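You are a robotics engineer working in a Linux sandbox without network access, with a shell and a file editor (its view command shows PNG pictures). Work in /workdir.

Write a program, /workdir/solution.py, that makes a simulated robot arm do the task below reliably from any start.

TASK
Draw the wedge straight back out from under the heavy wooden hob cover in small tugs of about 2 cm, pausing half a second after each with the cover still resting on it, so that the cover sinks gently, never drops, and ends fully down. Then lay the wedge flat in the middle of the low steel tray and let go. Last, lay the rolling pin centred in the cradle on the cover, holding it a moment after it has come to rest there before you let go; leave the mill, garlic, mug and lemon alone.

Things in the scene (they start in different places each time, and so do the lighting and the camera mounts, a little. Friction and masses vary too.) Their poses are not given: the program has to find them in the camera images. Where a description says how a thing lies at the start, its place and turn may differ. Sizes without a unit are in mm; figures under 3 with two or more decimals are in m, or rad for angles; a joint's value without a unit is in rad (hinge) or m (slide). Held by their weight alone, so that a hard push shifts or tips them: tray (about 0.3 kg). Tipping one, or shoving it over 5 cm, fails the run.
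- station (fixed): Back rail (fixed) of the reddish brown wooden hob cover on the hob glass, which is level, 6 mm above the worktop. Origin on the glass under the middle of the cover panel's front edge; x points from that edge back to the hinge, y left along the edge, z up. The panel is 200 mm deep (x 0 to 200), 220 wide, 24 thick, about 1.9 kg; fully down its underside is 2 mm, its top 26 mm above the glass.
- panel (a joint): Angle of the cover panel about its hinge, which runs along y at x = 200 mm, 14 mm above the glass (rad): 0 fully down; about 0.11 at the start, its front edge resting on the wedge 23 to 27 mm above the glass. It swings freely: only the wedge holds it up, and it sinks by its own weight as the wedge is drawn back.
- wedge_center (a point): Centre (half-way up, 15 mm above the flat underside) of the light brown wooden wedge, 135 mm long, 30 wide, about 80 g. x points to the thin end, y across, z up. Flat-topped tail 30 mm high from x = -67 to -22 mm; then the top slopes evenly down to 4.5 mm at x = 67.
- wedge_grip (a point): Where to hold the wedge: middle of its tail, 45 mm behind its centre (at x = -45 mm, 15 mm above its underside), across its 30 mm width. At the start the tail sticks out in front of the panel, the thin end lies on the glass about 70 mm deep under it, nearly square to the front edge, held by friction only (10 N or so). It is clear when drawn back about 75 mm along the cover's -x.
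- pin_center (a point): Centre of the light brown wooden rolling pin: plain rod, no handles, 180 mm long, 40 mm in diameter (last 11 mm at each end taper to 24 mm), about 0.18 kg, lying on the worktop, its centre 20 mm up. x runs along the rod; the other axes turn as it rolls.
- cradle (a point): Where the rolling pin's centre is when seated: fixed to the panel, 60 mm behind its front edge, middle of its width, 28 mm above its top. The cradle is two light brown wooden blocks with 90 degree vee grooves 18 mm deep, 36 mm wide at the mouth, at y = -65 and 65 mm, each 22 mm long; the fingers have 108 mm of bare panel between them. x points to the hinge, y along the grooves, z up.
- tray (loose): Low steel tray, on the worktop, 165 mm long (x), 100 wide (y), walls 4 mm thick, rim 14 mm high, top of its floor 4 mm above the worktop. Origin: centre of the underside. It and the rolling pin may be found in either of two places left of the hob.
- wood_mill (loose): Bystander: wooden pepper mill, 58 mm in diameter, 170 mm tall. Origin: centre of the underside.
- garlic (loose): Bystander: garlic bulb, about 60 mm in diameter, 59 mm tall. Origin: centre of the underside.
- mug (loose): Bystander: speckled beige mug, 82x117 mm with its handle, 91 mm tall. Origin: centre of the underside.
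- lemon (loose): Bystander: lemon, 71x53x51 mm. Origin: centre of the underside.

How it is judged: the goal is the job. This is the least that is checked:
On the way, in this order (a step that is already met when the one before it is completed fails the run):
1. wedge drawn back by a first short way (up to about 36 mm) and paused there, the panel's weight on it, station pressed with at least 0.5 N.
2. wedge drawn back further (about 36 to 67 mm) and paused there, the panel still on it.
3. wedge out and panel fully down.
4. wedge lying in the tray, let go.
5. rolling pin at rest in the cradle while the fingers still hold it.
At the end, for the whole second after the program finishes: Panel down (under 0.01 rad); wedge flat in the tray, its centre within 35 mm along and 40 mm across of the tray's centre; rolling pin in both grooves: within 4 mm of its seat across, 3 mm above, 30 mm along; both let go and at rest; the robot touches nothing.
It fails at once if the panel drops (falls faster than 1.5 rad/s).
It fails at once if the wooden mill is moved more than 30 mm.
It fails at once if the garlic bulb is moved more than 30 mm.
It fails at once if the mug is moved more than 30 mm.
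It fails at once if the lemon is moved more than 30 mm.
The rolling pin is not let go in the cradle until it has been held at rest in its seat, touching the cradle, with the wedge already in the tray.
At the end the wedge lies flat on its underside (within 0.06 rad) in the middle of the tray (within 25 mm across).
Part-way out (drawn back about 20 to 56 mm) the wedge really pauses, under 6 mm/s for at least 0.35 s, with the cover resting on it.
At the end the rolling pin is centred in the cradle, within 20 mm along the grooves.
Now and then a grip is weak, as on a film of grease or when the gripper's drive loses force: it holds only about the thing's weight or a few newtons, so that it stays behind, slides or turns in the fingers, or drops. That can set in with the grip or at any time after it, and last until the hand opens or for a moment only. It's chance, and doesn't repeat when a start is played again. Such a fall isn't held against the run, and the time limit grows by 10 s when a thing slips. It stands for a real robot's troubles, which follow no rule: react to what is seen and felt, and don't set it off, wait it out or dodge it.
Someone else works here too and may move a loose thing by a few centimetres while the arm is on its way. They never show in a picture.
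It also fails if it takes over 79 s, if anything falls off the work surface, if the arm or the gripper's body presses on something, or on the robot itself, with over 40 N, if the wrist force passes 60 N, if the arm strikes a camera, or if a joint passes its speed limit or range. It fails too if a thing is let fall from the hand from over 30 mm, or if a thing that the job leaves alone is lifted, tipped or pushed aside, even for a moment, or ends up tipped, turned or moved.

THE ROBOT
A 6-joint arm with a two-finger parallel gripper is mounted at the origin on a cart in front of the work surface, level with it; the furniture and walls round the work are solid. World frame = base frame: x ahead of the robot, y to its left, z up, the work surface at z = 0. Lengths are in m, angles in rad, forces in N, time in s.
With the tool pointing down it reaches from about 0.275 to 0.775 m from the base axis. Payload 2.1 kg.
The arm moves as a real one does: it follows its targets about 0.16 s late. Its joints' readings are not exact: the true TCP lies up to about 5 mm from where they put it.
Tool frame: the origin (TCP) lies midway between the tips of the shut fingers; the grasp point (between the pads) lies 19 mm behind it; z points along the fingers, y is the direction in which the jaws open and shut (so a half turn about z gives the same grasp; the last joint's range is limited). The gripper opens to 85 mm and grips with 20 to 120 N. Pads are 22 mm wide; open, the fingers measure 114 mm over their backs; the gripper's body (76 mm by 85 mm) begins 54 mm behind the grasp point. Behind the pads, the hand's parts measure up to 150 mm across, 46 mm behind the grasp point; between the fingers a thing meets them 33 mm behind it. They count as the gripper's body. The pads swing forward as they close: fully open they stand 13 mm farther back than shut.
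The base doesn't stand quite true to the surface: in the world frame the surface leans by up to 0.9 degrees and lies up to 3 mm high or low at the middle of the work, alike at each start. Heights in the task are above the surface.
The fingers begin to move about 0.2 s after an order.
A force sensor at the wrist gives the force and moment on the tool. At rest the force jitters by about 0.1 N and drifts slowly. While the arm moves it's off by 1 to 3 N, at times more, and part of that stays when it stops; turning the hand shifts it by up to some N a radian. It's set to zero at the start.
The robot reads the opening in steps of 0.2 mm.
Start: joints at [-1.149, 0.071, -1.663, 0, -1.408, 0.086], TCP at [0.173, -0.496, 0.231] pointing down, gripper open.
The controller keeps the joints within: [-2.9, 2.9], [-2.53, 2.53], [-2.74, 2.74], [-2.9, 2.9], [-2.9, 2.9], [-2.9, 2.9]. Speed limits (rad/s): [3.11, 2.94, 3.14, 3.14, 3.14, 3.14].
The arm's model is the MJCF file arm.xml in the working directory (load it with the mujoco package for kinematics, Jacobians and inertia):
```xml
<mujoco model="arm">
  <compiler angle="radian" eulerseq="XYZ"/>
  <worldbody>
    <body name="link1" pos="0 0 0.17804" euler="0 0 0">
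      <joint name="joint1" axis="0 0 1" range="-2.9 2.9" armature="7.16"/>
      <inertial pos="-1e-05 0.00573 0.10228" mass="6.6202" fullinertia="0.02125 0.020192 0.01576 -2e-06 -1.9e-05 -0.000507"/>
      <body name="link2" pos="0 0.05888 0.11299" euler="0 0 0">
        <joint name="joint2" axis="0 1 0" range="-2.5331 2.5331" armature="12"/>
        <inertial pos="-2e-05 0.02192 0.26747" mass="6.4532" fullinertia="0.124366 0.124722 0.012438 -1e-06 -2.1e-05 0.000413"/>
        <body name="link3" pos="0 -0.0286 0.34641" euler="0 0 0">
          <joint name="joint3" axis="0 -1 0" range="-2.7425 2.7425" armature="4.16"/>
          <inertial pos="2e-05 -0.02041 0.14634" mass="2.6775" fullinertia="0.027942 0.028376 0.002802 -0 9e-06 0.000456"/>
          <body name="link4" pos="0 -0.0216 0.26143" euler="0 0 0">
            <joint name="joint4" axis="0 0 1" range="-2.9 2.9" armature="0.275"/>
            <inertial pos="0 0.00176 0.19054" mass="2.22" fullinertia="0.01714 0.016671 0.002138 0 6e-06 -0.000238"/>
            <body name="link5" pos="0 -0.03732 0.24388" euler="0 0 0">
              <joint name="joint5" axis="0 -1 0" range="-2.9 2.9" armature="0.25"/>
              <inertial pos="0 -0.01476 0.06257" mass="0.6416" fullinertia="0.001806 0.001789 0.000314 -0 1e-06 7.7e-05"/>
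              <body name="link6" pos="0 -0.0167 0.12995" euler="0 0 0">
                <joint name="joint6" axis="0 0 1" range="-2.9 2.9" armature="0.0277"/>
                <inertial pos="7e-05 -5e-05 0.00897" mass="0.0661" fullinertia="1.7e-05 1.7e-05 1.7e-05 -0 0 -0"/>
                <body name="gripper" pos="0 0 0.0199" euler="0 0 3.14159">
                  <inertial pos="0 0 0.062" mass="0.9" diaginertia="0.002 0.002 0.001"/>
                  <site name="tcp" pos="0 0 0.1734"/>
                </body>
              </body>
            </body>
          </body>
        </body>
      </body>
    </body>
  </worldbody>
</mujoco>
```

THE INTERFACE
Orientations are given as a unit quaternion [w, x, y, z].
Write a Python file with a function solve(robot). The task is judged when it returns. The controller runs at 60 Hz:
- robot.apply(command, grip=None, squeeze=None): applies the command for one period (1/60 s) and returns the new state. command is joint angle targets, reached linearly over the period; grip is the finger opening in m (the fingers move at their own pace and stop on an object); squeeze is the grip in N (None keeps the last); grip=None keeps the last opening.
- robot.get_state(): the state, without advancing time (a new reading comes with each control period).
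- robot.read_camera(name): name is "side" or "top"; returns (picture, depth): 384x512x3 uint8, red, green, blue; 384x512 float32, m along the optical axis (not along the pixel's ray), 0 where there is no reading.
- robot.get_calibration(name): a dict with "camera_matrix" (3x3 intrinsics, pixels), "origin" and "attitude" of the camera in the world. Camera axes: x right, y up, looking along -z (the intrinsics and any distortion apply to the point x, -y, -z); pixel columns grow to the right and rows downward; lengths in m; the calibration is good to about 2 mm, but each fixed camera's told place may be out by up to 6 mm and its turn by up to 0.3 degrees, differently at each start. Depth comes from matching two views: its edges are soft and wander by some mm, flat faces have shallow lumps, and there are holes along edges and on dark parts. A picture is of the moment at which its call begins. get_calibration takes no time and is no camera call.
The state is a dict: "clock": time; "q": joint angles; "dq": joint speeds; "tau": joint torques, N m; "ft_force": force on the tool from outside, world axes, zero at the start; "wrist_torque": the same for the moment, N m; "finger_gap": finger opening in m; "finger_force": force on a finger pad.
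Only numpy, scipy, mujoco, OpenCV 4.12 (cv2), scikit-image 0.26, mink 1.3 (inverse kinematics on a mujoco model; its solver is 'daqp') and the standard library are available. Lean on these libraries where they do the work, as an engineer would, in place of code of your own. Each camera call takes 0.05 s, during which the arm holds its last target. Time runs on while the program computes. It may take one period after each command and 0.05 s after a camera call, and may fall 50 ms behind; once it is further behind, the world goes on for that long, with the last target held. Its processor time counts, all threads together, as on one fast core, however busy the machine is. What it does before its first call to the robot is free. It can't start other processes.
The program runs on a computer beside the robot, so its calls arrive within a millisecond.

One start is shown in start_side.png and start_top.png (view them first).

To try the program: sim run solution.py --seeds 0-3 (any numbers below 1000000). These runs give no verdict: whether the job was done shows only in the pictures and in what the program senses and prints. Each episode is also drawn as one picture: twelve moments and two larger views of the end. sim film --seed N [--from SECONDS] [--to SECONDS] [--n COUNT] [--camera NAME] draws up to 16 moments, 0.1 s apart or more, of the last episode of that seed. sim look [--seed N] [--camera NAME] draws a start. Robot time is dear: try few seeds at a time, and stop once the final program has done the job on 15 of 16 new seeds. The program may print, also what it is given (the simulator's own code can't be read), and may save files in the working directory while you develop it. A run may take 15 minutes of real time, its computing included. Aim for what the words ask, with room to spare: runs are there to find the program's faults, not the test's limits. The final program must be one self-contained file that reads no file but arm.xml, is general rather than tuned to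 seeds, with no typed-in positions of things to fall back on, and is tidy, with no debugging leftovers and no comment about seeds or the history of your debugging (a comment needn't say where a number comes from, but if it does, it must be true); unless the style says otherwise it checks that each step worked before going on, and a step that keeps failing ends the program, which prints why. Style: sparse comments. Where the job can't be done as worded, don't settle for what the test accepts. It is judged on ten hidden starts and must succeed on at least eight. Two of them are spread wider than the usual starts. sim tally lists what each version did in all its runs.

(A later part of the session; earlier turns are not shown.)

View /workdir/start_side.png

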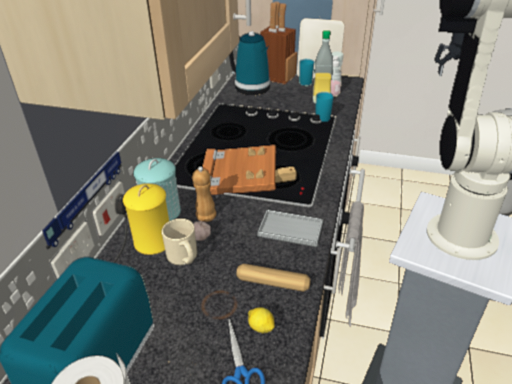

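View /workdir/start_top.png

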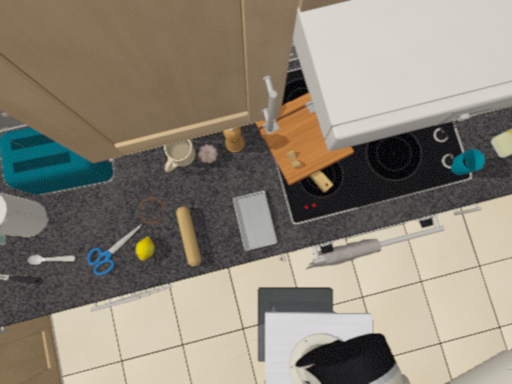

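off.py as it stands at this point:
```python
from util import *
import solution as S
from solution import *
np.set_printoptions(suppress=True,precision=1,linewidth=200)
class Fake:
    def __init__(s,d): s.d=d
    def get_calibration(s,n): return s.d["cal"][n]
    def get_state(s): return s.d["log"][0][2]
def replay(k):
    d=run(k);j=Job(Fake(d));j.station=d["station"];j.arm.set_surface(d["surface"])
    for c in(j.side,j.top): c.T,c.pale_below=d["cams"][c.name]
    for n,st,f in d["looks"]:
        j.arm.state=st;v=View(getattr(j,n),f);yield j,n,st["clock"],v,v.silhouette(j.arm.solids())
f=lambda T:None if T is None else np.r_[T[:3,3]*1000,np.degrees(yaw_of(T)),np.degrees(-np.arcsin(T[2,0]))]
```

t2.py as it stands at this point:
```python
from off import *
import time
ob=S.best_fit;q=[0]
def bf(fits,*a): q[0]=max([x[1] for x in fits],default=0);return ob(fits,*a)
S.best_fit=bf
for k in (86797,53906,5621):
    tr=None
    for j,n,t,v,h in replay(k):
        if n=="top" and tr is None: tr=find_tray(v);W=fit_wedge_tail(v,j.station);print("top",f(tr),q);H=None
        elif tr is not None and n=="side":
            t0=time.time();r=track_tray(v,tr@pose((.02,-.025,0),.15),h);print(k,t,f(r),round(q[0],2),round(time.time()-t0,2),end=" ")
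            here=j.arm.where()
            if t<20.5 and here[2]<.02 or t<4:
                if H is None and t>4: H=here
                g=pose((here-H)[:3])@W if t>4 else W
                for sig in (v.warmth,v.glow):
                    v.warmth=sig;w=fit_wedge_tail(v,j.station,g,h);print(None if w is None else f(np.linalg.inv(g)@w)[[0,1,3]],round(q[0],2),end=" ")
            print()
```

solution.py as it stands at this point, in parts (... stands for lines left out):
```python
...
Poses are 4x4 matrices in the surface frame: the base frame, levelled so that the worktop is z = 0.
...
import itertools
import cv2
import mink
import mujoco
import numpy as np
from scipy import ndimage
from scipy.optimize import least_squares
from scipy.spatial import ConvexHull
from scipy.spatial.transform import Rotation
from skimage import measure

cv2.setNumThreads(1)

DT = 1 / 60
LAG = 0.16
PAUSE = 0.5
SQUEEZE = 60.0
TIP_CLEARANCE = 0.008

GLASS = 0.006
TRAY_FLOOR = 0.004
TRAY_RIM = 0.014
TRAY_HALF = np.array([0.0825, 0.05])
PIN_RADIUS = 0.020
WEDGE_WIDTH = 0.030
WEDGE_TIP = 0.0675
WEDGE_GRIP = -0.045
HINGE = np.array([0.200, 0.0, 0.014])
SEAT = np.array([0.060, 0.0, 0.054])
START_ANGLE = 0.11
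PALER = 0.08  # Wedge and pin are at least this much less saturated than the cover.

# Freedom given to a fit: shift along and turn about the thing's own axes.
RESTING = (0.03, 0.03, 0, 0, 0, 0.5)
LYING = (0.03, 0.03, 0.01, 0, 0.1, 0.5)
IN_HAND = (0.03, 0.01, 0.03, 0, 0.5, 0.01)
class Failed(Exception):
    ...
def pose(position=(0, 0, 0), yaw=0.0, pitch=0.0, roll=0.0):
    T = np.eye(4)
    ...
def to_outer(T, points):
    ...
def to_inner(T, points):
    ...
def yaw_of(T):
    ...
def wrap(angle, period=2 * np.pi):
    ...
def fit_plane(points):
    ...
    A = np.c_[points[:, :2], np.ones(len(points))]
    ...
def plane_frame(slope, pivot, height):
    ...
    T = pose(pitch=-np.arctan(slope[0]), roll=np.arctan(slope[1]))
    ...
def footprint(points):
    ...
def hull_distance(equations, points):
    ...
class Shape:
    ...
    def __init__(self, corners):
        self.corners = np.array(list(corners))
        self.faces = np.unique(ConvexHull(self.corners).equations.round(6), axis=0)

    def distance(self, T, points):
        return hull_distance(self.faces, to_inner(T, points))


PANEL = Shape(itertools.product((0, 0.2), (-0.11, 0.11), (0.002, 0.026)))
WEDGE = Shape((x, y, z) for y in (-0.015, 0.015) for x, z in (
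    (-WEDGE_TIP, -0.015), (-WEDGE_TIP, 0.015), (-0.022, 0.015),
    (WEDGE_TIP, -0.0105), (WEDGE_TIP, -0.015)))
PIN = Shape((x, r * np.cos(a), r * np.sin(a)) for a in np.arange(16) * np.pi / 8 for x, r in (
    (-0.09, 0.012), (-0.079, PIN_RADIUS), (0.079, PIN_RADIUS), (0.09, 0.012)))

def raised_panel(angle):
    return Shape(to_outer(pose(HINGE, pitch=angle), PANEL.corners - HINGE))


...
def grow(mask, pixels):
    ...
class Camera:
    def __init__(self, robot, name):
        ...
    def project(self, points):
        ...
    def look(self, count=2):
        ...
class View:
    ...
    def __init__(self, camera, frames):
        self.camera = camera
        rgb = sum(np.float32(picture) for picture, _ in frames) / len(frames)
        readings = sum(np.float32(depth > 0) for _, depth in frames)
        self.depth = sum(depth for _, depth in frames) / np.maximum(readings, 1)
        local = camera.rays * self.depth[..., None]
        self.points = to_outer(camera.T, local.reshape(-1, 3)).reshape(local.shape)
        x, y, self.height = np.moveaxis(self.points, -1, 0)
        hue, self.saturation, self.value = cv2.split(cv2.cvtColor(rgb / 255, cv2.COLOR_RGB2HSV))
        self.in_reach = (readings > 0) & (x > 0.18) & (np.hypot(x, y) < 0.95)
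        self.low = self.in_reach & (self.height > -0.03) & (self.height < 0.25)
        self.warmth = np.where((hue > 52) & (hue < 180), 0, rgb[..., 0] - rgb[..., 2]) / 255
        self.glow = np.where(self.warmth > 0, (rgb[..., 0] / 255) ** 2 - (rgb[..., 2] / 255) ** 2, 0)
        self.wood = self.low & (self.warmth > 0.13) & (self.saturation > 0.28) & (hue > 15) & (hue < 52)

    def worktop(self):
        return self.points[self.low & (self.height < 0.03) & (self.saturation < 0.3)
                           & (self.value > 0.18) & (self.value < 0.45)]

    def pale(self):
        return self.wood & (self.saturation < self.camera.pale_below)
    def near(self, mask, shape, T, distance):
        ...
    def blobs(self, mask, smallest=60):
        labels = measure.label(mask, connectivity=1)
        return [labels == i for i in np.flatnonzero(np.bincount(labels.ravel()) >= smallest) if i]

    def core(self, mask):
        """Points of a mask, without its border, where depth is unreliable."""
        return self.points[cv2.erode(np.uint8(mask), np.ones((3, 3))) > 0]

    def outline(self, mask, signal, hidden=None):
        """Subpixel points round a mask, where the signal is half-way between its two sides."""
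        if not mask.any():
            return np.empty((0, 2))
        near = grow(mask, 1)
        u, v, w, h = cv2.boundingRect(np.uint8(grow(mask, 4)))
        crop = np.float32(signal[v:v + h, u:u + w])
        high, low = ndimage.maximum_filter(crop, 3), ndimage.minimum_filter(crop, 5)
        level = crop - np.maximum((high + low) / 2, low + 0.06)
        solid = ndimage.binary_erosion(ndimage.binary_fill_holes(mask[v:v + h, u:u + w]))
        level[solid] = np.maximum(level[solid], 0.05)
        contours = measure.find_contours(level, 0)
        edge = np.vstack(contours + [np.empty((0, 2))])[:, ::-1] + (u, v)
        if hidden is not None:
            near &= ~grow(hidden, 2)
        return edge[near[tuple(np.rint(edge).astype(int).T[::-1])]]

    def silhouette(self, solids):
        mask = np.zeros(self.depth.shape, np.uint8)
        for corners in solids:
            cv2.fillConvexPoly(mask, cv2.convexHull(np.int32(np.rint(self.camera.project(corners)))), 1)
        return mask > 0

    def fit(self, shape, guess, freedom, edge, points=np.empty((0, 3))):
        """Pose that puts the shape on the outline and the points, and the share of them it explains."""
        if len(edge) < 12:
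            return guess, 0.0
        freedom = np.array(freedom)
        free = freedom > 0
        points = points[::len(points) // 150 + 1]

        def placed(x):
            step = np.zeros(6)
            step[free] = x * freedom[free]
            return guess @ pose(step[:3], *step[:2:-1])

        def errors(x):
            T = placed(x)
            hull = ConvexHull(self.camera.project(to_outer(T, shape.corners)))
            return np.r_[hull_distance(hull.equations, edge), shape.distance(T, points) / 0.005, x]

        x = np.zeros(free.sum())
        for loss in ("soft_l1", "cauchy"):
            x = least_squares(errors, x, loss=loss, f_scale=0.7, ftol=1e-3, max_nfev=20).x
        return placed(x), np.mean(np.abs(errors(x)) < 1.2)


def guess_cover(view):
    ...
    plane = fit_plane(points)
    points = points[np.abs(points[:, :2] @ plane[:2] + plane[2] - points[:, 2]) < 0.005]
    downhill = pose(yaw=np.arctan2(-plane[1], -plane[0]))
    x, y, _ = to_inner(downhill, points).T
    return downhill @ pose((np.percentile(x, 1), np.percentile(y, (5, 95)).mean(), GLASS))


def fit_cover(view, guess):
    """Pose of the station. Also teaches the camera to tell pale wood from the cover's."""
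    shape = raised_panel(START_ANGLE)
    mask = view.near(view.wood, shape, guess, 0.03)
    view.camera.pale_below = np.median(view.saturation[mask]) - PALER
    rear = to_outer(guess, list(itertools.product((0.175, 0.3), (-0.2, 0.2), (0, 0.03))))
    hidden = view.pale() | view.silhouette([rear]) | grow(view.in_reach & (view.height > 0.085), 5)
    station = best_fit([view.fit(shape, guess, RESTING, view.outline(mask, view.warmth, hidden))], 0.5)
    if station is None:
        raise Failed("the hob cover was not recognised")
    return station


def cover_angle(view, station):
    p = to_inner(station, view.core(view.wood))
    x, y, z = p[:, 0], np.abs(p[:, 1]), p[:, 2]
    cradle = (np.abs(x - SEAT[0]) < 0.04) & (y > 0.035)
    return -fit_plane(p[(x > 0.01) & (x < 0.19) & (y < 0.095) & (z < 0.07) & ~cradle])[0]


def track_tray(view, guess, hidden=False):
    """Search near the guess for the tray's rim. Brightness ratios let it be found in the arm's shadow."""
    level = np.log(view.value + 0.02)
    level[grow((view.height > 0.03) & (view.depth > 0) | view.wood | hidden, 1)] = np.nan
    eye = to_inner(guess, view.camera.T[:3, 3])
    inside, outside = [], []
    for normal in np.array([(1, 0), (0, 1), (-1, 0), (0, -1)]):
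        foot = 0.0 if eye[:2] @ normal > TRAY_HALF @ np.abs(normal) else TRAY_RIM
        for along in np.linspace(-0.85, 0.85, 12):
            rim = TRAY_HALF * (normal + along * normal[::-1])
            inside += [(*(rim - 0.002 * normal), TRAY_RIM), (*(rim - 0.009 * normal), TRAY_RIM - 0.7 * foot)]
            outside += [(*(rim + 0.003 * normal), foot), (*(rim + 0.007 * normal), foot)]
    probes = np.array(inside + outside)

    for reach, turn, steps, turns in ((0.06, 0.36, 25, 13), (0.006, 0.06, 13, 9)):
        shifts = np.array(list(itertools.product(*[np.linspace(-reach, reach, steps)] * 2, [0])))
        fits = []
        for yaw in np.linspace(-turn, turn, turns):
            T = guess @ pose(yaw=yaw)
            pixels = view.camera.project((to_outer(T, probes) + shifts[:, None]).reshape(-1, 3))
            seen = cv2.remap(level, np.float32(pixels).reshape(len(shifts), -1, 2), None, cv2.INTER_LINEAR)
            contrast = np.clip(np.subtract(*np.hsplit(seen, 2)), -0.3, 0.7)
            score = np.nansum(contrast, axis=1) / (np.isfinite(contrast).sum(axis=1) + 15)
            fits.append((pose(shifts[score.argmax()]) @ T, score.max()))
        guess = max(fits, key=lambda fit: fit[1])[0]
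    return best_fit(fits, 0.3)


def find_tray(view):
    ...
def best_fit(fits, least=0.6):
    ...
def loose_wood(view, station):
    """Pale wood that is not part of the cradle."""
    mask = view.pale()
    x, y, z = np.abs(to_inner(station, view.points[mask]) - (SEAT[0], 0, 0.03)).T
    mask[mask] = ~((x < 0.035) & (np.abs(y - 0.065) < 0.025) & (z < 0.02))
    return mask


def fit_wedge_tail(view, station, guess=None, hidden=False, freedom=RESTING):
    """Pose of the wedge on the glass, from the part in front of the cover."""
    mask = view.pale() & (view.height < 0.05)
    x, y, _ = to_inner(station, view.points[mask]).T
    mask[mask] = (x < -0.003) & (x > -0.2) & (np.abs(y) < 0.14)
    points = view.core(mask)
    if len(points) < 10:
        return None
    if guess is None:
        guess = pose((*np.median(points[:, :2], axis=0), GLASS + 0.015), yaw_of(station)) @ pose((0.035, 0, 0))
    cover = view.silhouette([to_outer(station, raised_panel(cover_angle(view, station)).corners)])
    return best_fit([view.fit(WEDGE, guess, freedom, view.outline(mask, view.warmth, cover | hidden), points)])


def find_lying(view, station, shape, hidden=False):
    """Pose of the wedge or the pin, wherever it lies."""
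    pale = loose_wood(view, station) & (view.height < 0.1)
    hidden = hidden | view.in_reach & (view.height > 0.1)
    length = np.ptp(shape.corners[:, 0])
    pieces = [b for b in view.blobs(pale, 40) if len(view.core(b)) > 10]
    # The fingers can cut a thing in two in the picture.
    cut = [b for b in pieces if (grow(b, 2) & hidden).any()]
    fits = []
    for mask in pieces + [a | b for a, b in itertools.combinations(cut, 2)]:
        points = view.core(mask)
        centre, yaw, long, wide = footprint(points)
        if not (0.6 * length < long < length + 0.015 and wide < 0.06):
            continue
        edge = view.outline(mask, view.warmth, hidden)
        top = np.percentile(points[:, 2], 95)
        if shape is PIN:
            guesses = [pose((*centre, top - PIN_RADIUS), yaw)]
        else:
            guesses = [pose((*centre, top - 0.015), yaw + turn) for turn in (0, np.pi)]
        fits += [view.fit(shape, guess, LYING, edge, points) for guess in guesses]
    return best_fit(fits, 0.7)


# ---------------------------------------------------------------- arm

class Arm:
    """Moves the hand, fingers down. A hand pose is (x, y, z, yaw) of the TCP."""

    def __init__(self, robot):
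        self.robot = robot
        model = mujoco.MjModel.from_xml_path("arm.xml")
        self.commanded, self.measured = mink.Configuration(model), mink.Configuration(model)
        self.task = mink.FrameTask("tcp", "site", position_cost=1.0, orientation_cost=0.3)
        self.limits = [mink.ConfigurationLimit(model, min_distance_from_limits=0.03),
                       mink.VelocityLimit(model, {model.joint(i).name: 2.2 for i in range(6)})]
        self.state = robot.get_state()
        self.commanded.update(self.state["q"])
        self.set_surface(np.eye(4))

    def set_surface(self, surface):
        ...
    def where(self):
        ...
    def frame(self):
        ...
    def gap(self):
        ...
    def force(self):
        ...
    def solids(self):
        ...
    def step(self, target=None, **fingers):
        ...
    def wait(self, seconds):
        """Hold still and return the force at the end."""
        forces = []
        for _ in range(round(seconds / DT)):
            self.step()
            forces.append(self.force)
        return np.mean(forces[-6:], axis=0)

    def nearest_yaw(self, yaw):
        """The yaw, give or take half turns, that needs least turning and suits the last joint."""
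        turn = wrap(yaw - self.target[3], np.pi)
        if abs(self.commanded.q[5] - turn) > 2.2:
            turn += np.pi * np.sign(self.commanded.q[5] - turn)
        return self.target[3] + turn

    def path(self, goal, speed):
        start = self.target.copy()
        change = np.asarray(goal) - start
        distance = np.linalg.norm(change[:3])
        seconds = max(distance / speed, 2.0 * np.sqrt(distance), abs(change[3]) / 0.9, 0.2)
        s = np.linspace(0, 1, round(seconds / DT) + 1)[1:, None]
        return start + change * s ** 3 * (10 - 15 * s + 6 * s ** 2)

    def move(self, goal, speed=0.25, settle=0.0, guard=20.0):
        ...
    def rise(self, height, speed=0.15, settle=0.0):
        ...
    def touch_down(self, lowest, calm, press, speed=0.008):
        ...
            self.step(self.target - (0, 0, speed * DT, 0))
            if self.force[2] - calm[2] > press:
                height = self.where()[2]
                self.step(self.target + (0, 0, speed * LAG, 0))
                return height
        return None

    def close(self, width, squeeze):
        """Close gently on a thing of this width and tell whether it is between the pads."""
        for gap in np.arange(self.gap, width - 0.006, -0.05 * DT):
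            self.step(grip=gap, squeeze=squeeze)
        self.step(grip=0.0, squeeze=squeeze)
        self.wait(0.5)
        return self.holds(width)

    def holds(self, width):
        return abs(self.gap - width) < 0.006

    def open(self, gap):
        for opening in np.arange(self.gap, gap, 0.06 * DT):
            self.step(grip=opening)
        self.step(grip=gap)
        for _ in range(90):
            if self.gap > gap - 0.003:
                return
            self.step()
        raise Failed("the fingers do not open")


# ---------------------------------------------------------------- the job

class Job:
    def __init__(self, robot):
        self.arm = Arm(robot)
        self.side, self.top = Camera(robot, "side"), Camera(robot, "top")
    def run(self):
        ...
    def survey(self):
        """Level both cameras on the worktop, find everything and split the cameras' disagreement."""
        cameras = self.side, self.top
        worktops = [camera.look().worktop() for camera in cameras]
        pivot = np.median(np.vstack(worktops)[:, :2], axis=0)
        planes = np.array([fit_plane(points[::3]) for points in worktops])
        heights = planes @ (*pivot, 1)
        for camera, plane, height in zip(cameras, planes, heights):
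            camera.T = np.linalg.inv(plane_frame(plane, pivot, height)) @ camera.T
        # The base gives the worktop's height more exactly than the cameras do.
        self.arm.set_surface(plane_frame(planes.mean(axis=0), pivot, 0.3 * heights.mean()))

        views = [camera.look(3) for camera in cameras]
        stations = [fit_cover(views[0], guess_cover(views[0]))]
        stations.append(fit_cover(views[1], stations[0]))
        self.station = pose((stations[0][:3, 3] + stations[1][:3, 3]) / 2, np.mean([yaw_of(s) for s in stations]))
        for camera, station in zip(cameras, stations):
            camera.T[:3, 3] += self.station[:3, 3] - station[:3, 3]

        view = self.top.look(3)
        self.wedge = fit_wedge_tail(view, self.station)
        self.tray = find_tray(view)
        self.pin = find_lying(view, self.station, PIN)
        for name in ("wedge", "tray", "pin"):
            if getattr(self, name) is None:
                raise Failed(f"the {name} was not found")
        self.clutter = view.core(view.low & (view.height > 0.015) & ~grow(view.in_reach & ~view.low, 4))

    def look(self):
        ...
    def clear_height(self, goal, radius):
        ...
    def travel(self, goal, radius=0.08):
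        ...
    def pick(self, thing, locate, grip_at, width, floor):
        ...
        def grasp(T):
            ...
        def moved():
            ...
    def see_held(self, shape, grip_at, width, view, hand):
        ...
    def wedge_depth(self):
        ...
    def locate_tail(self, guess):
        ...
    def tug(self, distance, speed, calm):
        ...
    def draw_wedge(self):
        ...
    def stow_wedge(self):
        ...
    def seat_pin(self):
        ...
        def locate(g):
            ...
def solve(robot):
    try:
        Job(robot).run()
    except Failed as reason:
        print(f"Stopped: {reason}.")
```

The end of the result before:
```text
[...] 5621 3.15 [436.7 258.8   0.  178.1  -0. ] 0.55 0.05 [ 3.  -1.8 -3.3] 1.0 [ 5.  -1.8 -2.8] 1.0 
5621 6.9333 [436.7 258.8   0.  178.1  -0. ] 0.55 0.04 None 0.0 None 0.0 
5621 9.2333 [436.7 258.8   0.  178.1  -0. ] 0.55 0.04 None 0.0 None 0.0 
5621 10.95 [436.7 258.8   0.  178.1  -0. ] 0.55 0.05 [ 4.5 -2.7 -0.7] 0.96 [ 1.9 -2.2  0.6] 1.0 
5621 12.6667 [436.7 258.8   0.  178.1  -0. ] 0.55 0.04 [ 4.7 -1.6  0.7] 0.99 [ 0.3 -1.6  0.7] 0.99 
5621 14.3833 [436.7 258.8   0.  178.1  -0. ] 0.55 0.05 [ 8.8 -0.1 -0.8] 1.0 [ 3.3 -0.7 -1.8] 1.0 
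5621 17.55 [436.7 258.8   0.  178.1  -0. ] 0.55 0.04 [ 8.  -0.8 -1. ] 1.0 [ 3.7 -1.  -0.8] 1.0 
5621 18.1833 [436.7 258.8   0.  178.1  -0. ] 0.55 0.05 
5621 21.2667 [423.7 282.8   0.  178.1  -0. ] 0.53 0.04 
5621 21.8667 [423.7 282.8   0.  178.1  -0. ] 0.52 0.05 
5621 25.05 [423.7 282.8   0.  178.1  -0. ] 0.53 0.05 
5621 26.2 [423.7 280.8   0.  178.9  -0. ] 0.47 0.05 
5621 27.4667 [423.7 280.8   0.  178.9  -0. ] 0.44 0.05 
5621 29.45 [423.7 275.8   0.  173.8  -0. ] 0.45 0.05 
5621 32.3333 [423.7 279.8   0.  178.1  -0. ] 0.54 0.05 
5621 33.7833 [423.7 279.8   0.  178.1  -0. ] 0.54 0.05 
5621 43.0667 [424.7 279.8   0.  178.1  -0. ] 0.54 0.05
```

```bash
cd /workdir; cat > ed.py <<'E'
s=open('solution.py').read()
def cut(a,b,new):
    global s
    i=s.index(a);j=s.index(b,i);s=s[:i]+new+s[j:]
def rep(a,b,n=1):
    global s
    assert n is None or s.count(a)==n,(a,s.count(a))
    s=s.replace(a,b)
def save(): open('solution.py','w').write(s)
E
python - <<'E'
from ed import *
cut("        self.warmth = np.where","    def worktop",'''        red, blue = rgb[..., 0], rgb[..., 2]
        self.wood = self.low & (red - blue > 0.13) & (self.saturation > 0.28) & (hue > 15) & (hue < 52)
        # Squared, because edges blur in linear light.
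        self.warmth = np.where((hue > 52) & (hue < 180), 0, np.maximum(red ** 2 - blue ** 2, 0))

''')
rep("in frames) / len(frames)","in frames) / (255 * len(frames))")
rep("cv2.cvtColor(rgb / 255,","cv2.cvtColor(rgb,")
rep('''    def outline(self, mask, signal, hidden=None):
        """Subpixel points round a mask, where the signal is half-way between its two sides."""''','''    def outline(self, mask, hidden):
        """Subpixel points round a patch of wood, except where something may hide it."""''')
rep("np.float32(signal[v:v + h, u:u + w])","self.warmth[v:v + h, u:u + w]")
rep("low + 0.06","low + 0.035")
rep("        near = grow(mask, 1)\n","")
rep('''        if hidden is not None:
            near &= ~grow(hidden, 2)
''','''        near = grow(mask, 1) & ~grow(hidden, 2)
''')
rep("view.warmth, ","",None)
rep("if len(edge) < 12:","if len(edge) < 12 and len(points) < 100:")
rep('''    def fit(self''','''    def coverage(self, shape, T, mask):
        """Share of the shape's silhouette that the mask fills."""
        expected = self.silhouette([to_outer(T, shape.corners)])
        return (expected & grow(mask, 1)).sum() / max(expected.sum(), 1)

    def fit(self''')
rep("PANEL = Shape(itertools.product((0, 0.2), (-0.11, 0.11), (0.002, 0.026)))","PANEL = Shape(itertools.product((-0.2, 0), (-0.11, 0.11), (-0.012, 0.012)))  # Origin at the hinge.")
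rep("PANEL.corners - HINGE","PANEL.corners")
rep("WEDGE_GRIP =","WEDGE_SLOPE = 0.0255 / 0.089\nWEDGE_GRIP =")
rep("PIN_RADIUS = 0.020\n","PIN_RADIUS = 0.020\nPIN_WIDTH = 2 * PIN_RADIUS\n")
rep("SQUEEZE = 60.0\n","SQUEEZE = 60.0\nLIGHT_SQUEEZE = 20.0\nATTEMPTS = 4\n")
cut("def fit_cover","def track_tray",'''def cover_outline(view, station, hidden=False):
    mask = view.near(view.wood, raised_panel(START_ANGLE), station, 0.03)
    rear = to_outer(station, list(itertools.product((0.175, 0.3), (-0.2, 0.2), (0, 0.03))))
    tall = grow(view.in_reach & (view.height > 0.085), 5)
    return view.outline(mask, view.pale() | view.silhouette([rear]) | tall | hidden)


def fit_cover(view, guess):
    """Pose of the station. Also teaches the camera to tell pale wood from the cover's."""
    shape = raised_panel(START_ANGLE)
    view.camera.pale_below = np.median(view.saturation[view.near(view.wood, shape, guess, 0.01)]) - PALER
    station = best_fit([view.fit(shape, guess, RESTING, cover_outline(view, guess))], 0.5)
    if station is None:
        raise Failed("the hob cover was not recognised")
    return station


def cover_angle(view, station, hidden=False):
    guess = station @ pose(HINGE, pitch=START_ANGLE / 2)
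    return pitch_of(view.fit(PANEL, guess, SWINGING, cover_outline(view, station, hidden))[0])


''')
rep("IN_HAND =","SWINGING = (0, 0, 0, 0, 0.5, 0)\nIN_HAND =")
rep("def wrap(",'''def pitch_of(T):
    return -np.arcsin(T[2, 0])


def wrap(''')
rep(", hidden=False, freedom=RESTING):",", hidden=False):")
rep("guess, freedom, view.outline","guess, RESTING, view.outline")
rep("    cover = view.silhouette([to_outer(station, raised_panel(cover_angle(view, station)).corners)])","    cover = view.silhouette([to_outer(station, raised_panel(cover_angle(view, station, hidden)).corners)])")
cut("def find_lying","# ------",'''def find_lying(view, station, shape, hidden=False):
    """Pose of the wedge or the pin, wherever it lies."""
    pale = loose_wood(view, station) & (view.height < 0.1)
    hidden = hidden | view.in_reach & (view.height > 0.1)
    cover = view.silhouette([to_outer(station, raised_panel(0).corners)])
    length = np.ptp(shape.corners[:, 0])
    pieces = [blob for blob in view.blobs(pale, 30) if len(view.core(blob)) > 5]
    # The fingers can cut a thing in two in the picture.
    cut = [blob for blob in pieces if (grow(blob, 2) & hidden).any()]
    fits = []
    for mask in pieces + [a | b for a, b in itertools.combinations(cut, 2)]:
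        points = view.core(mask)
        centre, yaw, long, wide = footprint(points)
        if not (length - 0.04 < long < length + 0.015 and wide < 0.06):
            continue
        edge = view.outline(mask, hidden | cover)
        top = np.percentile(points[:, 2], 95)
        if shape is PIN:
            guesses = [pose((*centre, top - PIN_RADIUS), yaw)]
        else:
            guesses = [pose((*centre, top - 0.015), yaw + turn) for turn in (0, np.pi)]
        for guess in guesses:
            T, quality = view.fit(shape, guess, LYING, edge, points)
            fits.append((T, quality * view.coverage(shape, T, mask | hidden)))
    return best_fit(fits)


''')
cut("    def nearest_yaw","    def path",'''    def facing(self, position, yaw):
        """Hand pose there with this yaw, give or take a half turn to suit the last joint."""
        x, y, _, present = self.target
        joint = self.commanded.q[5]
        turns = wrap(yaw - present, np.pi) + np.array([-np.pi, 0, np.pi])
        ends = joint + np.arctan2(position[1], position[0]) - np.arctan2(y, x) - turns
        cost = np.abs(turns) + 0.4 * np.abs(ends) + 10 * (np.abs(ends) > 2.7)
        return np.r_[position, present + turns[cost.argmin()]]

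''')
rep("2.0 * np.sqrt(distance), abs(change[3]) / 0.9, 0.2)","2.6 * np.sqrt(distance), abs(change[3]) / 0.8, 0.2)")
cut("    def close(","    def holds",'''    def close(self, width):
        """Close gently on a thing of this width and tell whether it is firmly between the pads."""
        for gap in np.arange(self.gap, width - 0.006, -0.05 * DT):
            self.step(grip=gap, squeeze=SQUEEZE)
        self.step(grip=0.0)
        self.wait(0.45)
        return self.holds(width) and self.state["finger_force"] > SQUEEZE / 3

''')
cut("    def open(","# ------",'''    def open(self, gap):
        for opening in np.arange(self.gap, gap, 0.06 * DT):
            self.step(grip=opening)
        self.step(grip=gap)
        for _ in range(120):
            if self.gap > gap - 0.003:
                return
            self.step()
        raise Failed("the fingers do not open")


''')
cut("        self.clutter = view.core","def solve",'''        self.clutter = view.core(view.low & (view.height > 0.015) & ~grow(view.in_reach & ~view.low, 6))

    def look(self):
        """A side view, and the part of it that the hand may hide."""
        view = self.side.look()
        return view, view.silhouette(self.arm.solids())

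    def locate(self, shape):
        view, hand = self.look()
        return find_lying(view, self.station, shape, hand)

    def search(self, shape, name):
        """Find a thing that is not in the hand, moving the arm out of the cameras' way if need be."""
        arm = self.arm
        arm.rise(0.1, settle=0.2)
        found = self.locate(shape)
        if found is None:
            aside = to_outer(self.station, (-0.15, -0.15, 0.11))
            self.travel(arm.facing(aside, arm.target[3]))
            found = find_lying(self.top.look(), self.station, shape)
        if found is None:
            found = self.locate(shape)
        if found is None:
            raise Failed(f"the {name} is lost")
        return found

    # ---- moving and holding things

    def travel(self, goal, load=None, speed=0.25):
        """Cross to above a hand pose, with the fingers and their load (corners, hand frame) just clear."""
        arm = self.arm
        body = np.array([(-0.02, -0.05, 0), (0.02, 0.05, 0)])
        if load is not None:
            body = np.vstack([body, load])
        low, high = body.min(axis=0) - 0.02, body.max(axis=0) + 0.02
        height = goal[2]
        for way in np.linspace(arm.target, goal, 25):
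            p = to_inner(pose((*way[:2], 0), way[3]), self.clutter)
            under = np.all((p[:, :2] > low[:2]) & (p[:, :2] < high[:2]), axis=1)
            height = max(height, min(np.max(p[under, 2], initial=TRAY_RIM) - low[2], HEADROOM))
        if arm.target[2] < height - 0.005:
            arm.rise(height)
        if not arm.move([*goal[:2], height, goal[3]], speed, settle=0.25):
            raise Failed("the arm met something on its way")

    def pick(self, thing, locate, grip_at, width):
        """Grasp a thing, following it if it is moved meanwhile. Return its pose if it is held."""
        arm = self.arm
        opening = width + 0.034

        def grasp(T):
            x, y, z = to_outer(T, (grip_at, 0, 0))
            return arm.facing((x, y, max(z - width / 2, 0) + TIP_CLEARANCE), yaw_of(T))

        def moved():
            nonlocal thing
            seen = locate()
            if seen is None:
                return False
            change = grasp(seen) - grasp(thing)
            if np.linalg.norm(change[:2]) < 0.008 and abs(wrap(change[3], np.pi)) < 0.17:
                return False
            thing = seen
            return True

        arm.step(grip=opening)
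        for _ in range(ATTEMPTS):
            self.travel(grasp(thing) + (0, 0, width + 0.015, 0))
            if moved():
                continue
            if arm.move(grasp(thing), 0.06, settle=0.2, guard=8.0) and not moved():
                if arm.close(width):
                    return thing
                arm.open(opening)
        return None

    def see_held(self, shape, expected, width, view, hand):
        """Pose in the hand's frame of the thing between the fingers, or None if it is gone."""
        if not self.arm.holds(width):
            return None
        frame = self.arm.frame()
        mask = loose_wood(view, self.station)
        x, y, z = to_inner(frame, view.points[mask]).T
        mask[mask] = (np.abs(y) < width / 2 + 0.015) & (np.hypot(x, z) < 0.14)
        edge, points = view.outline(mask, hand), view.core(mask & ~hand)
        middle = (0, 0, width / 2 - TIP_CLEARANCE)
        fits = []
        for pitch in (0, 0.4, -0.4, 0.9, -0.9):
            turned = pose(middle, pitch=pitch) @ np.linalg.inv(pose(middle))
            fits.append(view.fit(shape, frame @ turned @ expected, IN_HAND, edge, points))
            if fits[-1][1] > 0.8:
                break
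        seen = best_fit(fits, 0.5)
        return expected if seen is None else np.linalg.inv(frame) @ seen

    def lift(self, shape, thing, width):
        """Lift the grasped thing a little. Return its pose in the hand if it came along level."""
        arm = self.arm
        start = arm.target.copy()
        relative = np.linalg.inv(arm.frame()) @ thing
        expected = pose(relative[:3, 3], np.pi * (relative[0, 0] < 0), pitch_of(relative))
        arm.rise(start[2] + 0.02, 0.04, settle=0.3)
        held = self.see_held(shape, expected, width, *self.look())
        if held is not None and abs(pitch_of(held) - pitch_of(expected)) < 0.1 and held[2, 3] > expected[2, 3] - 0.011:
            return held
        print("The grip slipped on lifting.")
        if held is not None:
            arm.step(squeeze=LIGHT_SQUEEZE)
            arm.touch_down(start[2], arm.force, 8.0, 0.015)
        arm.open(width + 0.02)
        return None

    def hand_for(self, held, position, yaw):
        """Hand pose that brings the held thing's centre over a position, once it lies level."""
        goal = self.arm.facing(position, yaw)
        along = held[:3, 3] @ held[:3, 0] * np.sign(held[0, 0])
        goal[:3] -= to_outer(pose(yaw=goal[3]), (along, held[1, 3], 0))
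        return goal

    # ---- the wedge, from under the cover

    def depth_of(self, wedge):
        return to_inner(self.station, to_outer(wedge, WEDGE.corners))[:, 0].max()

    def locate_tail(self):
        view, hand = self.look()
        return fit_wedge_tail(view, self.station, self.wedge, hand)

    def grasp_tail(self):
        self.wedge = self.pick(self.wedge, self.locate_tail, WEDGE_GRIP, WEDGE_WIDTH)
        if self.wedge is None:
            raise Failed("the wedge could not be grasped")

    def tug(self, distance, speed):
        """Pull back, leaning on the wedge a little so that it stays flat on the glass, then pause."""
        arm = self.arm
        goal = arm.target - distance * np.r_[self.station[:3, 0], 0]
        height = goal[2]
        for target in arm.path(goal, speed):
            height += np.clip(0.0002 * (arm.force[2] - arm.unloaded[2] - LEAN), -0.001, 0.001) * DT
            arm.step([*target[:2], height, target[3]])
        arm.wait(LAG + PAUSE)
        self.wedge = pose(-distance * self.station[:3, 0]) @ self.wedge

    def draw_wedge(self):
        arm = self.arm
        first_depth = self.depth_of(self.wedge)
        first_angle = cover_angle(self.side.look(), self.station)
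        self.grasp_tail()
        slips = 0
        while slips < ATTEMPTS:
            depth = self.depth_of(self.wedge)
            tugs = round((depth - LAST_REST) / STRIDE)
            if tugs > 0:
                self.tug(min((depth - LAST_REST) / tugs, 1.15 * STRIDE), 0.02)
            else:
                self.tug(max(depth, 0) + 0.011, 0.01)

            view, hand = self.look()
            depth = self.depth_of(self.wedge)
            angle = cover_angle(view, self.station, hand)
            seen = fit_wedge_tail(view, self.station, self.wedge, hand)
            depths = [] if seen is None else [self.depth_of(seen)]
            if depth > 0:
                depths.append(first_depth - (first_angle - angle) * HINGE[0] / WEDGE_SLOPE)
                if arm.holds(WEDGE_WIDTH) and np.mean(depths) < depth + 0.007:
                    continue
            elif angle < 0.025 and max(depths, default=depth) < -0.002:
                lowered = raised_panel(START_ANGLE).distance(self.station, self.clutter) < 0.025
                self.clutter[lowered, 2] -= 0.018
                return

            print("The wedge stayed behind; gripping it anew.")
            slips += 1
            arm.open(WEDGE_WIDTH + 0.02)
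            arm.rise(0.08, settle=0.2)
            self.wedge = pose((max(depths, default=depth) - depth) * self.station[:3, 0]) @ self.wedge
            self.wedge = self.locate_tail()
            if self.wedge is None:
                raise Failed("the wedge is lost")
        raise Failed("the wedge does not come out")

    # ---- the wedge, into the tray

    def update_tray(self, view, hand):
        seen = track_tray(view, self.tray, hand)
        if seen is None:
            seen = find_tray(view)
        if seen is None:
            raise Failed("the tray is lost")
        self.tray = seen

    def lay_wedge(self, held):
        arm = self.arm

        def over_tray():
            droop = -to_outer(held, WEDGE.corners)[:, 2].min()
            return self.hand_for(held, (*self.tray[:2, 3], TRAY_RIM + 0.015 + droop), yaw_of(self.tray))

        self.travel(over_tray(), to_outer(held, WEDGE.corners), CARRY_SPEED)
        for _ in range(ATTEMPTS):
            view, hand = self.look()
            held = self.see_held(WEDGE, held, WEDGE_WIDTH, view, hand)
            if held is None:
                print("The wedge was dropped.")
                return
            self.update_tray(view, hand)
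            error = over_tray() - arm.target
            arm.move(arm.target + error, 0.08, settle=0.2)
            if np.linalg.norm(error[:2]) < 0.004 and abs(error[2]) < 0.02:
                break

        calm = arm.wait(0.1)
        arm.move(arm.target - (0, 0, 0.015, 0), 0.04, guard=5.0)
        if abs(pitch_of(held)) > 0.06:
            arm.step(squeeze=LIGHT_SQUEEZE)  # Lets the wedge swivel flat as it lands.
            arm.touch_down(TRAY_FLOOR + 0.002, calm, 9.0, 0.012)
        else:
            arm.touch_down(TRAY_FLOOR, calm, 2.5, 0.006)
        arm.wait(0.2)
        arm.open(WEDGE_WIDTH + 0.016)

    def wedge_in_tray(self):
        """Look for the wedge and tell whether it lies flat in the middle of the tray."""
        self.wedge = self.search(WEDGE, "wedge")
        self.update_tray(*self.look())
        x, y, z = to_inner(self.tray, self.wedge[:3, 3])
        return abs(x) < 0.014 and abs(y) < 0.015 and z < TRAY_FLOOR + 0.021 and abs(pitch_of(self.wedge)) < 0.055

    def stow_wedge(self):
        grasped = self.wedge
        for _ in range(ATTEMPTS):
            held = None if grasped is None else self.lift(WEDGE, grasped, WEDGE_WIDTH)
            if held is not None:
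                self.lay_wedge(held)
            if self.wedge_in_tray():
                return
            grasped = self.pick(self.wedge, lambda: self.locate(WEDGE), WEDGE_GRIP, WEDGE_WIDTH)
        raise Failed("the wedge could not be laid in the tray")

    # ---- the rolling pin

    def feel_for_seat(self, seat, calm):
        """Touch both flanks of the vee, set the pin down between them and tell whether it is seated."""
        arm = self.arm
        across = np.r_[self.station[:3, 0], 0]
        lowest, above = seat[2] - 0.008, arm.target[2]

        def touch(offset, start, speed):
            if arm.target[2] < start:
                arm.rise(start)
            arm.move(np.r_[seat[:2], start, seat[3]] + offset * across, 0.03, guard=6.0)
            height = arm.touch_down(lowest, calm, 2.0, speed)
            return height if arm.holds(PIN_WIDTH) else None

        for _ in range(3):
            front = touch(-PROBE, above, 0.008)
            back = None if front is None else touch(PROBE, max(above, front + 0.003), 0.008)
            if back is None:
                return False
            above = max(front, back) + 0.002
            seat = seat + np.clip((front - back) / 2, -PROBE, PROBE) * across
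            if abs(front - back) > 1.6 * PROBE:  # Both touches were on one flank.
                seat = seat + np.sign(front - back) * PROBE / 2 * across
                continue
            bottom = (front + back) / 2 - PROBE
            height = touch(0, bottom + 0.004, 0.005)
            if height is None or height < bottom + 0.002:
                return height is not None
        return False

    def lay_pin(self, held):
        """Carry the pin to the cradle. Return whether it was held at rest in its seat."""
        arm = self.arm
        across = np.r_[self.station[:3, 0], 0]

        def seat():
            return self.hand_for(held, to_outer(self.station, SEAT) - (0, 0, held[2, 3]),
                                 yaw_of(self.station) + np.pi / 2)

        def above(height):
            return seat() + (0, 0, height + 0.08 * abs(held[2, 0]), 0)

        self.travel(above(0.03) - 0.13 * across, to_outer(held, PIN.corners), CARRY_SPEED)
        held = self.see_held(PIN, held, PIN_WIDTH, *self.look())
        if held is None:
            print("The rolling pin was dropped.")
            return False
        arm.move(above(0.03), CARRY_SPEED, settle=0.2)
        calm = arm.wait(0.15)
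        arm.move(above(0.017), 0.03, guard=5.0)
        if abs(pitch_of(held)) > 0.08:
            arm.step(squeeze=LIGHT_SQUEEZE)  # Lets the pin swivel level on the blocks.
            arm.touch_down(seat()[2] - 0.003, calm, 10.0, 0.012)
            arm.step(squeeze=SQUEEZE)
            arm.rise(arm.target[2] + 0.008)
        seated = arm.holds(PIN_WIDTH) and self.feel_for_seat(seat(), calm)
        arm.wait(HOLD)
        seated = seated and arm.holds(PIN_WIDTH)
        if arm.gap > PIN_RADIUS:
            arm.open(PIN_WIDTH + 0.025)
        arm.rise(0.105)
        arm.move(arm.target - 0.12 * across, settle=0.2)
        return seated

    def seat_pin(self):
        for _ in range(ATTEMPTS):
            grasped = self.pick(self.pin, lambda: self.locate(PIN), 0, PIN_WIDTH)
            held = None if grasped is None else self.lift(PIN, grasped, PIN_WIDTH)
            seated = held is not None and self.lay_pin(held)
            self.pin = self.search(PIN, "rolling pin")
            error = np.abs(to_inner(self.station, self.pin[:3, 3]) - SEAT)
            if seated and np.all(error < (0.008, 0.016, 0.008)):
                return
        raise Failed("the rolling pin could not be seated")


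''')
rep("        self.state = robot.get_state()\n","        self.state = robot.get_state()\n        self.unloaded = self.force\n")
rep('''        for gap in np.arange(self.gap, width''','''        self.unloaded = self.wait(0.1)
        for gap in np.arange(self.gap, width''')
cut("LAG =","GLASS =",'''LAG = 0.16
ATTEMPTS = 4
SQUEEZE = 60.0
LIGHT_SQUEEZE = 20.0
TIP_CLEARANCE = 0.008
HEADROOM = 0.125  # TCP height that keeps the wrist below the wall cupboard.
CARRY_SPEED = 0.14
STRIDE = 0.020
LAST_REST = 0.012  # Length of wedge still under the cover at the last pause.
LEAN = 4.0
PAUSE = 0.5
PROBE = 0.005
HOLD = 1.0

''')
rep('''        Job(robot).run()
''','''        Job(robot).run()
        print("Done.")
''')
save()
E
cat > t2.py <<'E'
from off import *
ob=S.best_fit;q=[0]
def bf(fits,*a): q[0]=max([x[1] for x in fits],default=0);return ob(fits,*a)
S.best_fit=bf
for k in (86797,53906,5621):
    for j,n,t,v,h in replay(k):
        if t==0 and n=="top":continue
        print(k,n,t,"angle %.3f"%cover_angle(v,j.station,h),end=" ")
        for sh in (PIN,WEDGE):
            T=find_lying(v,j.station,sh,h);print(f(None if T is None else np.linalg.inv(j.station)@T),round(q[0],2),end=" ")
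        print()
class F2:
    def __init__(s,d): s.d=d;s.i=0
    def get_calibration(s,n): return s.d[n+"_cal"]
    def get_state(s): return s.d["state"]
    def read_camera(s,n): s.i+=1;return s.d[n][s.i%3]
for i in range(8):
    j=Job(F2(load(i)));j.survey();print(f(j.station),f(j.wedge),f(j.locate_tail()),f(j.tray),f(j.pin),round(j.depth_of(j.wedge),4))
E
python t2.py
```

```text
86797 side 0.0 angle 0.102 [ 54.6 305.   13.5 144.5  -0.5] 1.0 None 0 
86797 side 0.0 angle 0.055 [ 54.5 305.3  13.7 144.6  -0.4] 1.0 None 0 
86797 side 3.35 angle 0.103 [ 54.5 305.4  13.8 144.6  -0.3] 1.0 None 0 
86797 side 7.1333 angle 0.055 [ 54.5 305.1  13.5 144.5  -0.5] 1.0 None 0 
86797 side 9.4333 angle 0.055 [ 54.5 305.   13.4 144.4  -0.6] 1.0 None 0 
86797 side 11.1667 angle 0.078 [ 54.5 304.9  13.4 144.7  -0.3] 1.0 None 0 
86797 side 12.9 angle 0.062 [ 54.4 304.7  13.1 144.9  -0.1] 1.0 None 0 
86797 side 14.6333 angle 0.017 [ 54.5 305.3  13.7 144.8  -0.2] 1.0 None 0 
86797 side 17.8 angle -0.011 [ 54.5 305.4  13.8 144.5  -0.5] 1.0 [-79.   -7.4  15.1  11.5   0.5] 0.99 
86797 side 18.4333 angle -0.010 [ 54.6 305.2  13.7 144.4  -0.6] 1.0 [-78.2  -7.9  35.   10.5   0.4] 1.0 
86797 side 22.2 angle -0.015 [ 54.2 305.5  13.8 144.3  -0.9] 1.0 [ 29.4 488.4  42.  -40.1   0.6] 1.0 
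86797 side 22.8167 angle -0.015 [ 54.9 306.   15.1 143.5  -2.3] 1.0 [ 39.5 484.8  41.8 -40.2   0.5] 0.98 
86797 side 26.2667 angle -0.017 [ 54.3 305.7  14.1 144.2  -1.2] 1.0 [ 39.  484.4  13.9 -40.   -0.2] 0.98 
86797 side 27.5667 angle 0.055 [ 54.6 305.3  13.6 144.6  -0.3] 0.99 [ 38.9 483.6  12.7 -39.7  -0.3] 0.97 
86797 side 28.8167 angle 0.055 None 0.27 [ 39.1 484.4  13.7 -40.1   0.1] 0.97 
86797 side 30.5667 angle -0.026 None 0 [ 38.8 483.4  13.1 -40.4  -0.3] 0.98 
86797 side 31.8667 angle 0.055 [ 54.7 305.2  13.7 144.6  -0.3] 0.99 [ 39.1 483.8  13.  -39.9   0.5] 0.99 
86797 side 32.5833 angle 0.055 [ 54.6 304.8  13.2 -35.2   0. ] 1.0 [ 39.2 484.3  13.6 -40.    0.2] 0.98 
86797 side 33.8333 angle 0.055 [ 54.6 304.5  13.1 -35.6   0.4] 0.98 [ 39.  484.1  13.4 -40.2   0.3] 0.97 
86797 side 35.8167 angle 0.055 [ 54.2 304.8  35.4 -35.1  -0.2] 0.99 [ 39.1 483.9  13.1 -40.2   0.2] 0.97 
86797 side 38.0 angle -0.011 None 0 [ 39.  483.7  13.2 -39.9  -0. ] 0.98 
86797 side 39.45 angle 0.012 None 0 [ 38.9 483.7  13.1 -40.2   0.2] 0.98 
86797 side 47.95 angle -0.010 None 0 [ 39.  483.9  13.5 -40.    0. ] 0.98 
86797 top 47.95 angle 0.055 None 0 [ 36.6 485.4  11.3 -40.2   2. ] 0.99 
53906 side 0.0 angle 0.122 [ 48.7 501.3  13.1  17.6   0.4] 1.0 None 0 
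53906 side 0.0 angle 0.122 [ 48.6 501.   12.8  17.8   0.1] 1.0 None 0 
53906 side 3.2667 angle 0.122 [ 48.7 500.9  12.6  17.6   0.2] 1.0 None 0 
53906 side 8.3167 angle 0.122 [ 48.6 501.2  13.   17.5   0.4] 1.0 None 0 
53906 side 9.6667 angle 0.124 [ 48.7 501.1  12.9  17.4   0.6] 1.0 None 0 
53906 side 11.9667 angle 0.124 [ 48.7 500.9  12.6  17.4   0.6] 1.0 None 0 
53906 side 13.7 angle 0.083 [ 48.7 501.2  13.   17.3   0.6] 1.0 None 0 
53906 side 15.4333 angle 0.064 [ 48.7 501.1  12.8  17.4   0.6] 1.0 None 0 
53906 side 17.1667 angle 0.037 [ 48.6 501.2  12.9  17.5   0.4] 1.0 [-54.5  27.7  14.9  10.7   1.3] 0.93 
53906 side 20.3333 angle 0.003 [ 48.6 501.2  12.9  17.6   0.5] 1.0 None 0 
53906 side 20.9667 angle 0.003 [ 48.8 500.7  12.4  17.3   0.6] 1.0 None 0 
53906 side 24.0167 angle 0.055 [ 48.6 501.2  13.   17.6   0.3] 0.99 [ 45.9 350.9  41.5 -26.6   0.9] 0.99 
53906 side 24.7 angle 0.055 [ 48.6 501.   12.7  17.5   0.4] 0.99 [ 57.6 335.1  40.4 -26.7   1.1] 0.99 
53906 side 28.2333 angle 0.055 [ 48.7 501.2  12.9  17.4   0.6] 1.0 [ 58.5 335.2  12.4 -26.3   0.7] 0.98 
53906 side 29.4167 angle 0.055 [ 48.8 501.4  13.4  17.1   0.8] 0.99 None 0 
53906 side 30.6833 angle 0.055 [ 48.9 501.3  13.4  17.7   0.3] 0.97 None 0 
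53906 side 32.6667 angle 0.055 [ 49.7 499.8  34.6  17.2   0.7] 0.97 None 0 
53906 side 35.6 angle 0.003 None 0 [ 58.5 334.4  11.5 -26.3   0.7] 0.99 
53906 side 37.05 angle 0.011 None 0 [ 58.4 335.1  12.2 -26.3   0.7] 0.99 
53906 side 45.2167 angle 0.003 [ 60.6 -11.7  54.4  89.4  -3.6] 0.99 [ 58.4 335.1  12.2 -26.5   0.9] 0.99 
53906 top 45.2167 angle -0.006 [60.8 -5.5 54.6 88.8  0.2] 0.96 [ 58.1 338.1  11.6 -26.7   0.7] 1.0 
5621 side 0.0 angle 0.120 [ 63.2 493.4  14.  148.2  -0.5] 0.99 None 0 
5621 side 0.0 angle 0.120 [ 63.2 493.4  14.  148.3  -0.5] 1.0 None 0 
5621 side 3.15 angle 0.120 [ 63.1 493.2  13.7 148.3  -0.4] 0.99 None 0 
5621 side 6.9333 angle 0.123 [ 63.2 493.1  13.6 148.2  -0.6] 0.99 None 0 
5621 side 9.2333 angle 0.121 [ 63.2 493.7  14.3 148.1  -0.6] 0.99 None 0 
5621 side 10.95 angle 0.100 [ 63.2 493.2  13.8 148.1  -0.7] 0.99 None 0 
5621 side 12.6667 angle 0.063 [ 63.2 493.2  13.8 148.2  -0.6] 1.0 None 0 
5621 side 14.3833 angle 0.035 [ 63.1 493.2  13.7 148.3  -0.5] 1.0 None 0 
5621 side 17.55 angle 0.005 [ 63.2 493.   13.5 148.2  -0.6] 1.0 [-78.5  -7.6  15.   12.7  -0.8] 1.0 
5621 side 18.1833 angle 0.006 [ 63.2 492.9  13.4 148.3  -0.5] 1.0 [-77.9  -8.5  35.4  11.7  -0.2] 0.99 
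5621 side 21.2667 angle 0.012 [ 63.1 493.1  13.6 148.1  -0.7] 1.0 [ 34.3 323.7  40.4 -32.7   0.6] 0.99 
5621 side 21.8667 angle 0.014 [ 63.1 493.3  13.8 148.1  -0.7] 1.0 [ 37.4 325.1  40.4 -32.5   0.8] 0.98 
5621 side 25.05 angle 0.012 [ 63.2 492.9  13.4 148.   -0.8] 0.99 [ 36.7 323.9  12.6 -30.7   0.1] 0.98 
5621 side 26.2 angle 0.055 [ 63.2 493.3  13.5 148.4  -0. ] 0.99 None 0 
5621 side 27.4667 angle -0.010 [ 63.1 493.4  14.  -31.9   0.2] 0.99 [ 46.9 507.5  21.  -30.4  -5.3] 0.95 
5621 side 29.45 angle 0.055 [ 60.7 489.7  35.6 148.1   0.2] 0.99 None 0 
5621 side 32.3333 angle 0.006 None 0 [ 37.  323.9  12.8 -30.7   0.2] 0.98 
5621 side 33.7833 angle 0.011 [60.4 18.9 68.9 85.8 -0.3] 0.78 [ 37.  323.5  12.4 -31.    0.4] 0.98 
5621 side 43.0667 angle 0.008 [61.  -5.2 52.9 88.7 -2. ] 0.96 [ 36.9 324.2  12.9 -30.2  -0.4] 0.98 
5621 top 43.0667 angle 0.093 None 0 [ 34.1 325.8  10.7 -30.2  -1.4] 0.98 
[598.7  -4.4   6.   27.1  -0. ] [593.9   7.5  21.   40.1  -0. ] [595.8   6.7  21.   38.4  -0. ] [426.  408.6   0.    9.9  -0. ] [472.6 259.3  19.8 170.6  -0.9] 0.0702
[571.9   0.1   6.   31.5  -0. ] [577.6  -6.6  21.   43.5  -0. ] [582.1  -8.9  21.   44.3  -0. ] [347.6 433.8   0.  175.4  -0. ] [454.4 289.2  19.7 176.3   0.4] 0.0705
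[558.9 -38.2   6.   21.9  -0. ] [549.3 -11.9  21.   31.6  -0. ] [549.5  -9.8  21.   30.6  -0. ] [465.4 303.2   0.  177.8  -0. ] [412.2 447.3  18.9  39.9   0.9] 0.07
[552.6 -45.4   6.   27.5  -0. ] [556.2 -51.7  21.   37.8  -0. ] [557.3 -48.1  21.   39.   -0. ] [433.3 260.1   0.  177.3  -0. ] [374.3 423.4  20.  176.3   0.6] 0.0694
[570.7 -64.7   6.   21.8  -0. ] [577.4 -77.   21.   31.9  -0. ] [577.6 -74.1  21.   34.   -0. ] [419.1 469.6   0.  178.1  -0. ] [401.9 277.6  18.8  17.    0.1] 0.0707
[594.2 -13.4   6.   24.   -0. ] [599.9 -25.9  21.   33.1  -0. ] [600.9 -26.9  21.   28.9  -0. ] [360.3 450.6   0.  178.1  -0. ] [411.1 158.4  18.2   5.   -0.1] 0.0691
[ 563.  -155.2    6.    24.6   -0. ] [ 558.9 -138.2   21.    38.    -0. ] [ 560.6 -136.8   21.    35.3   -0. ] [366.8 403.8   0.  166.2  -0. ] [419.6 189.8  17.9 165.6  -0.3] 0.0725
[585.3  -2.2   6.   22.9  -0. ] [568.7  39.4  21.   38.2  -0. ] [567.3  41.6  21.   41.8  -0. ] [416.9 451.3   0.  173.5  -0. ] [448.1 282.4  19.   27.4   0.9] 0.0699
```

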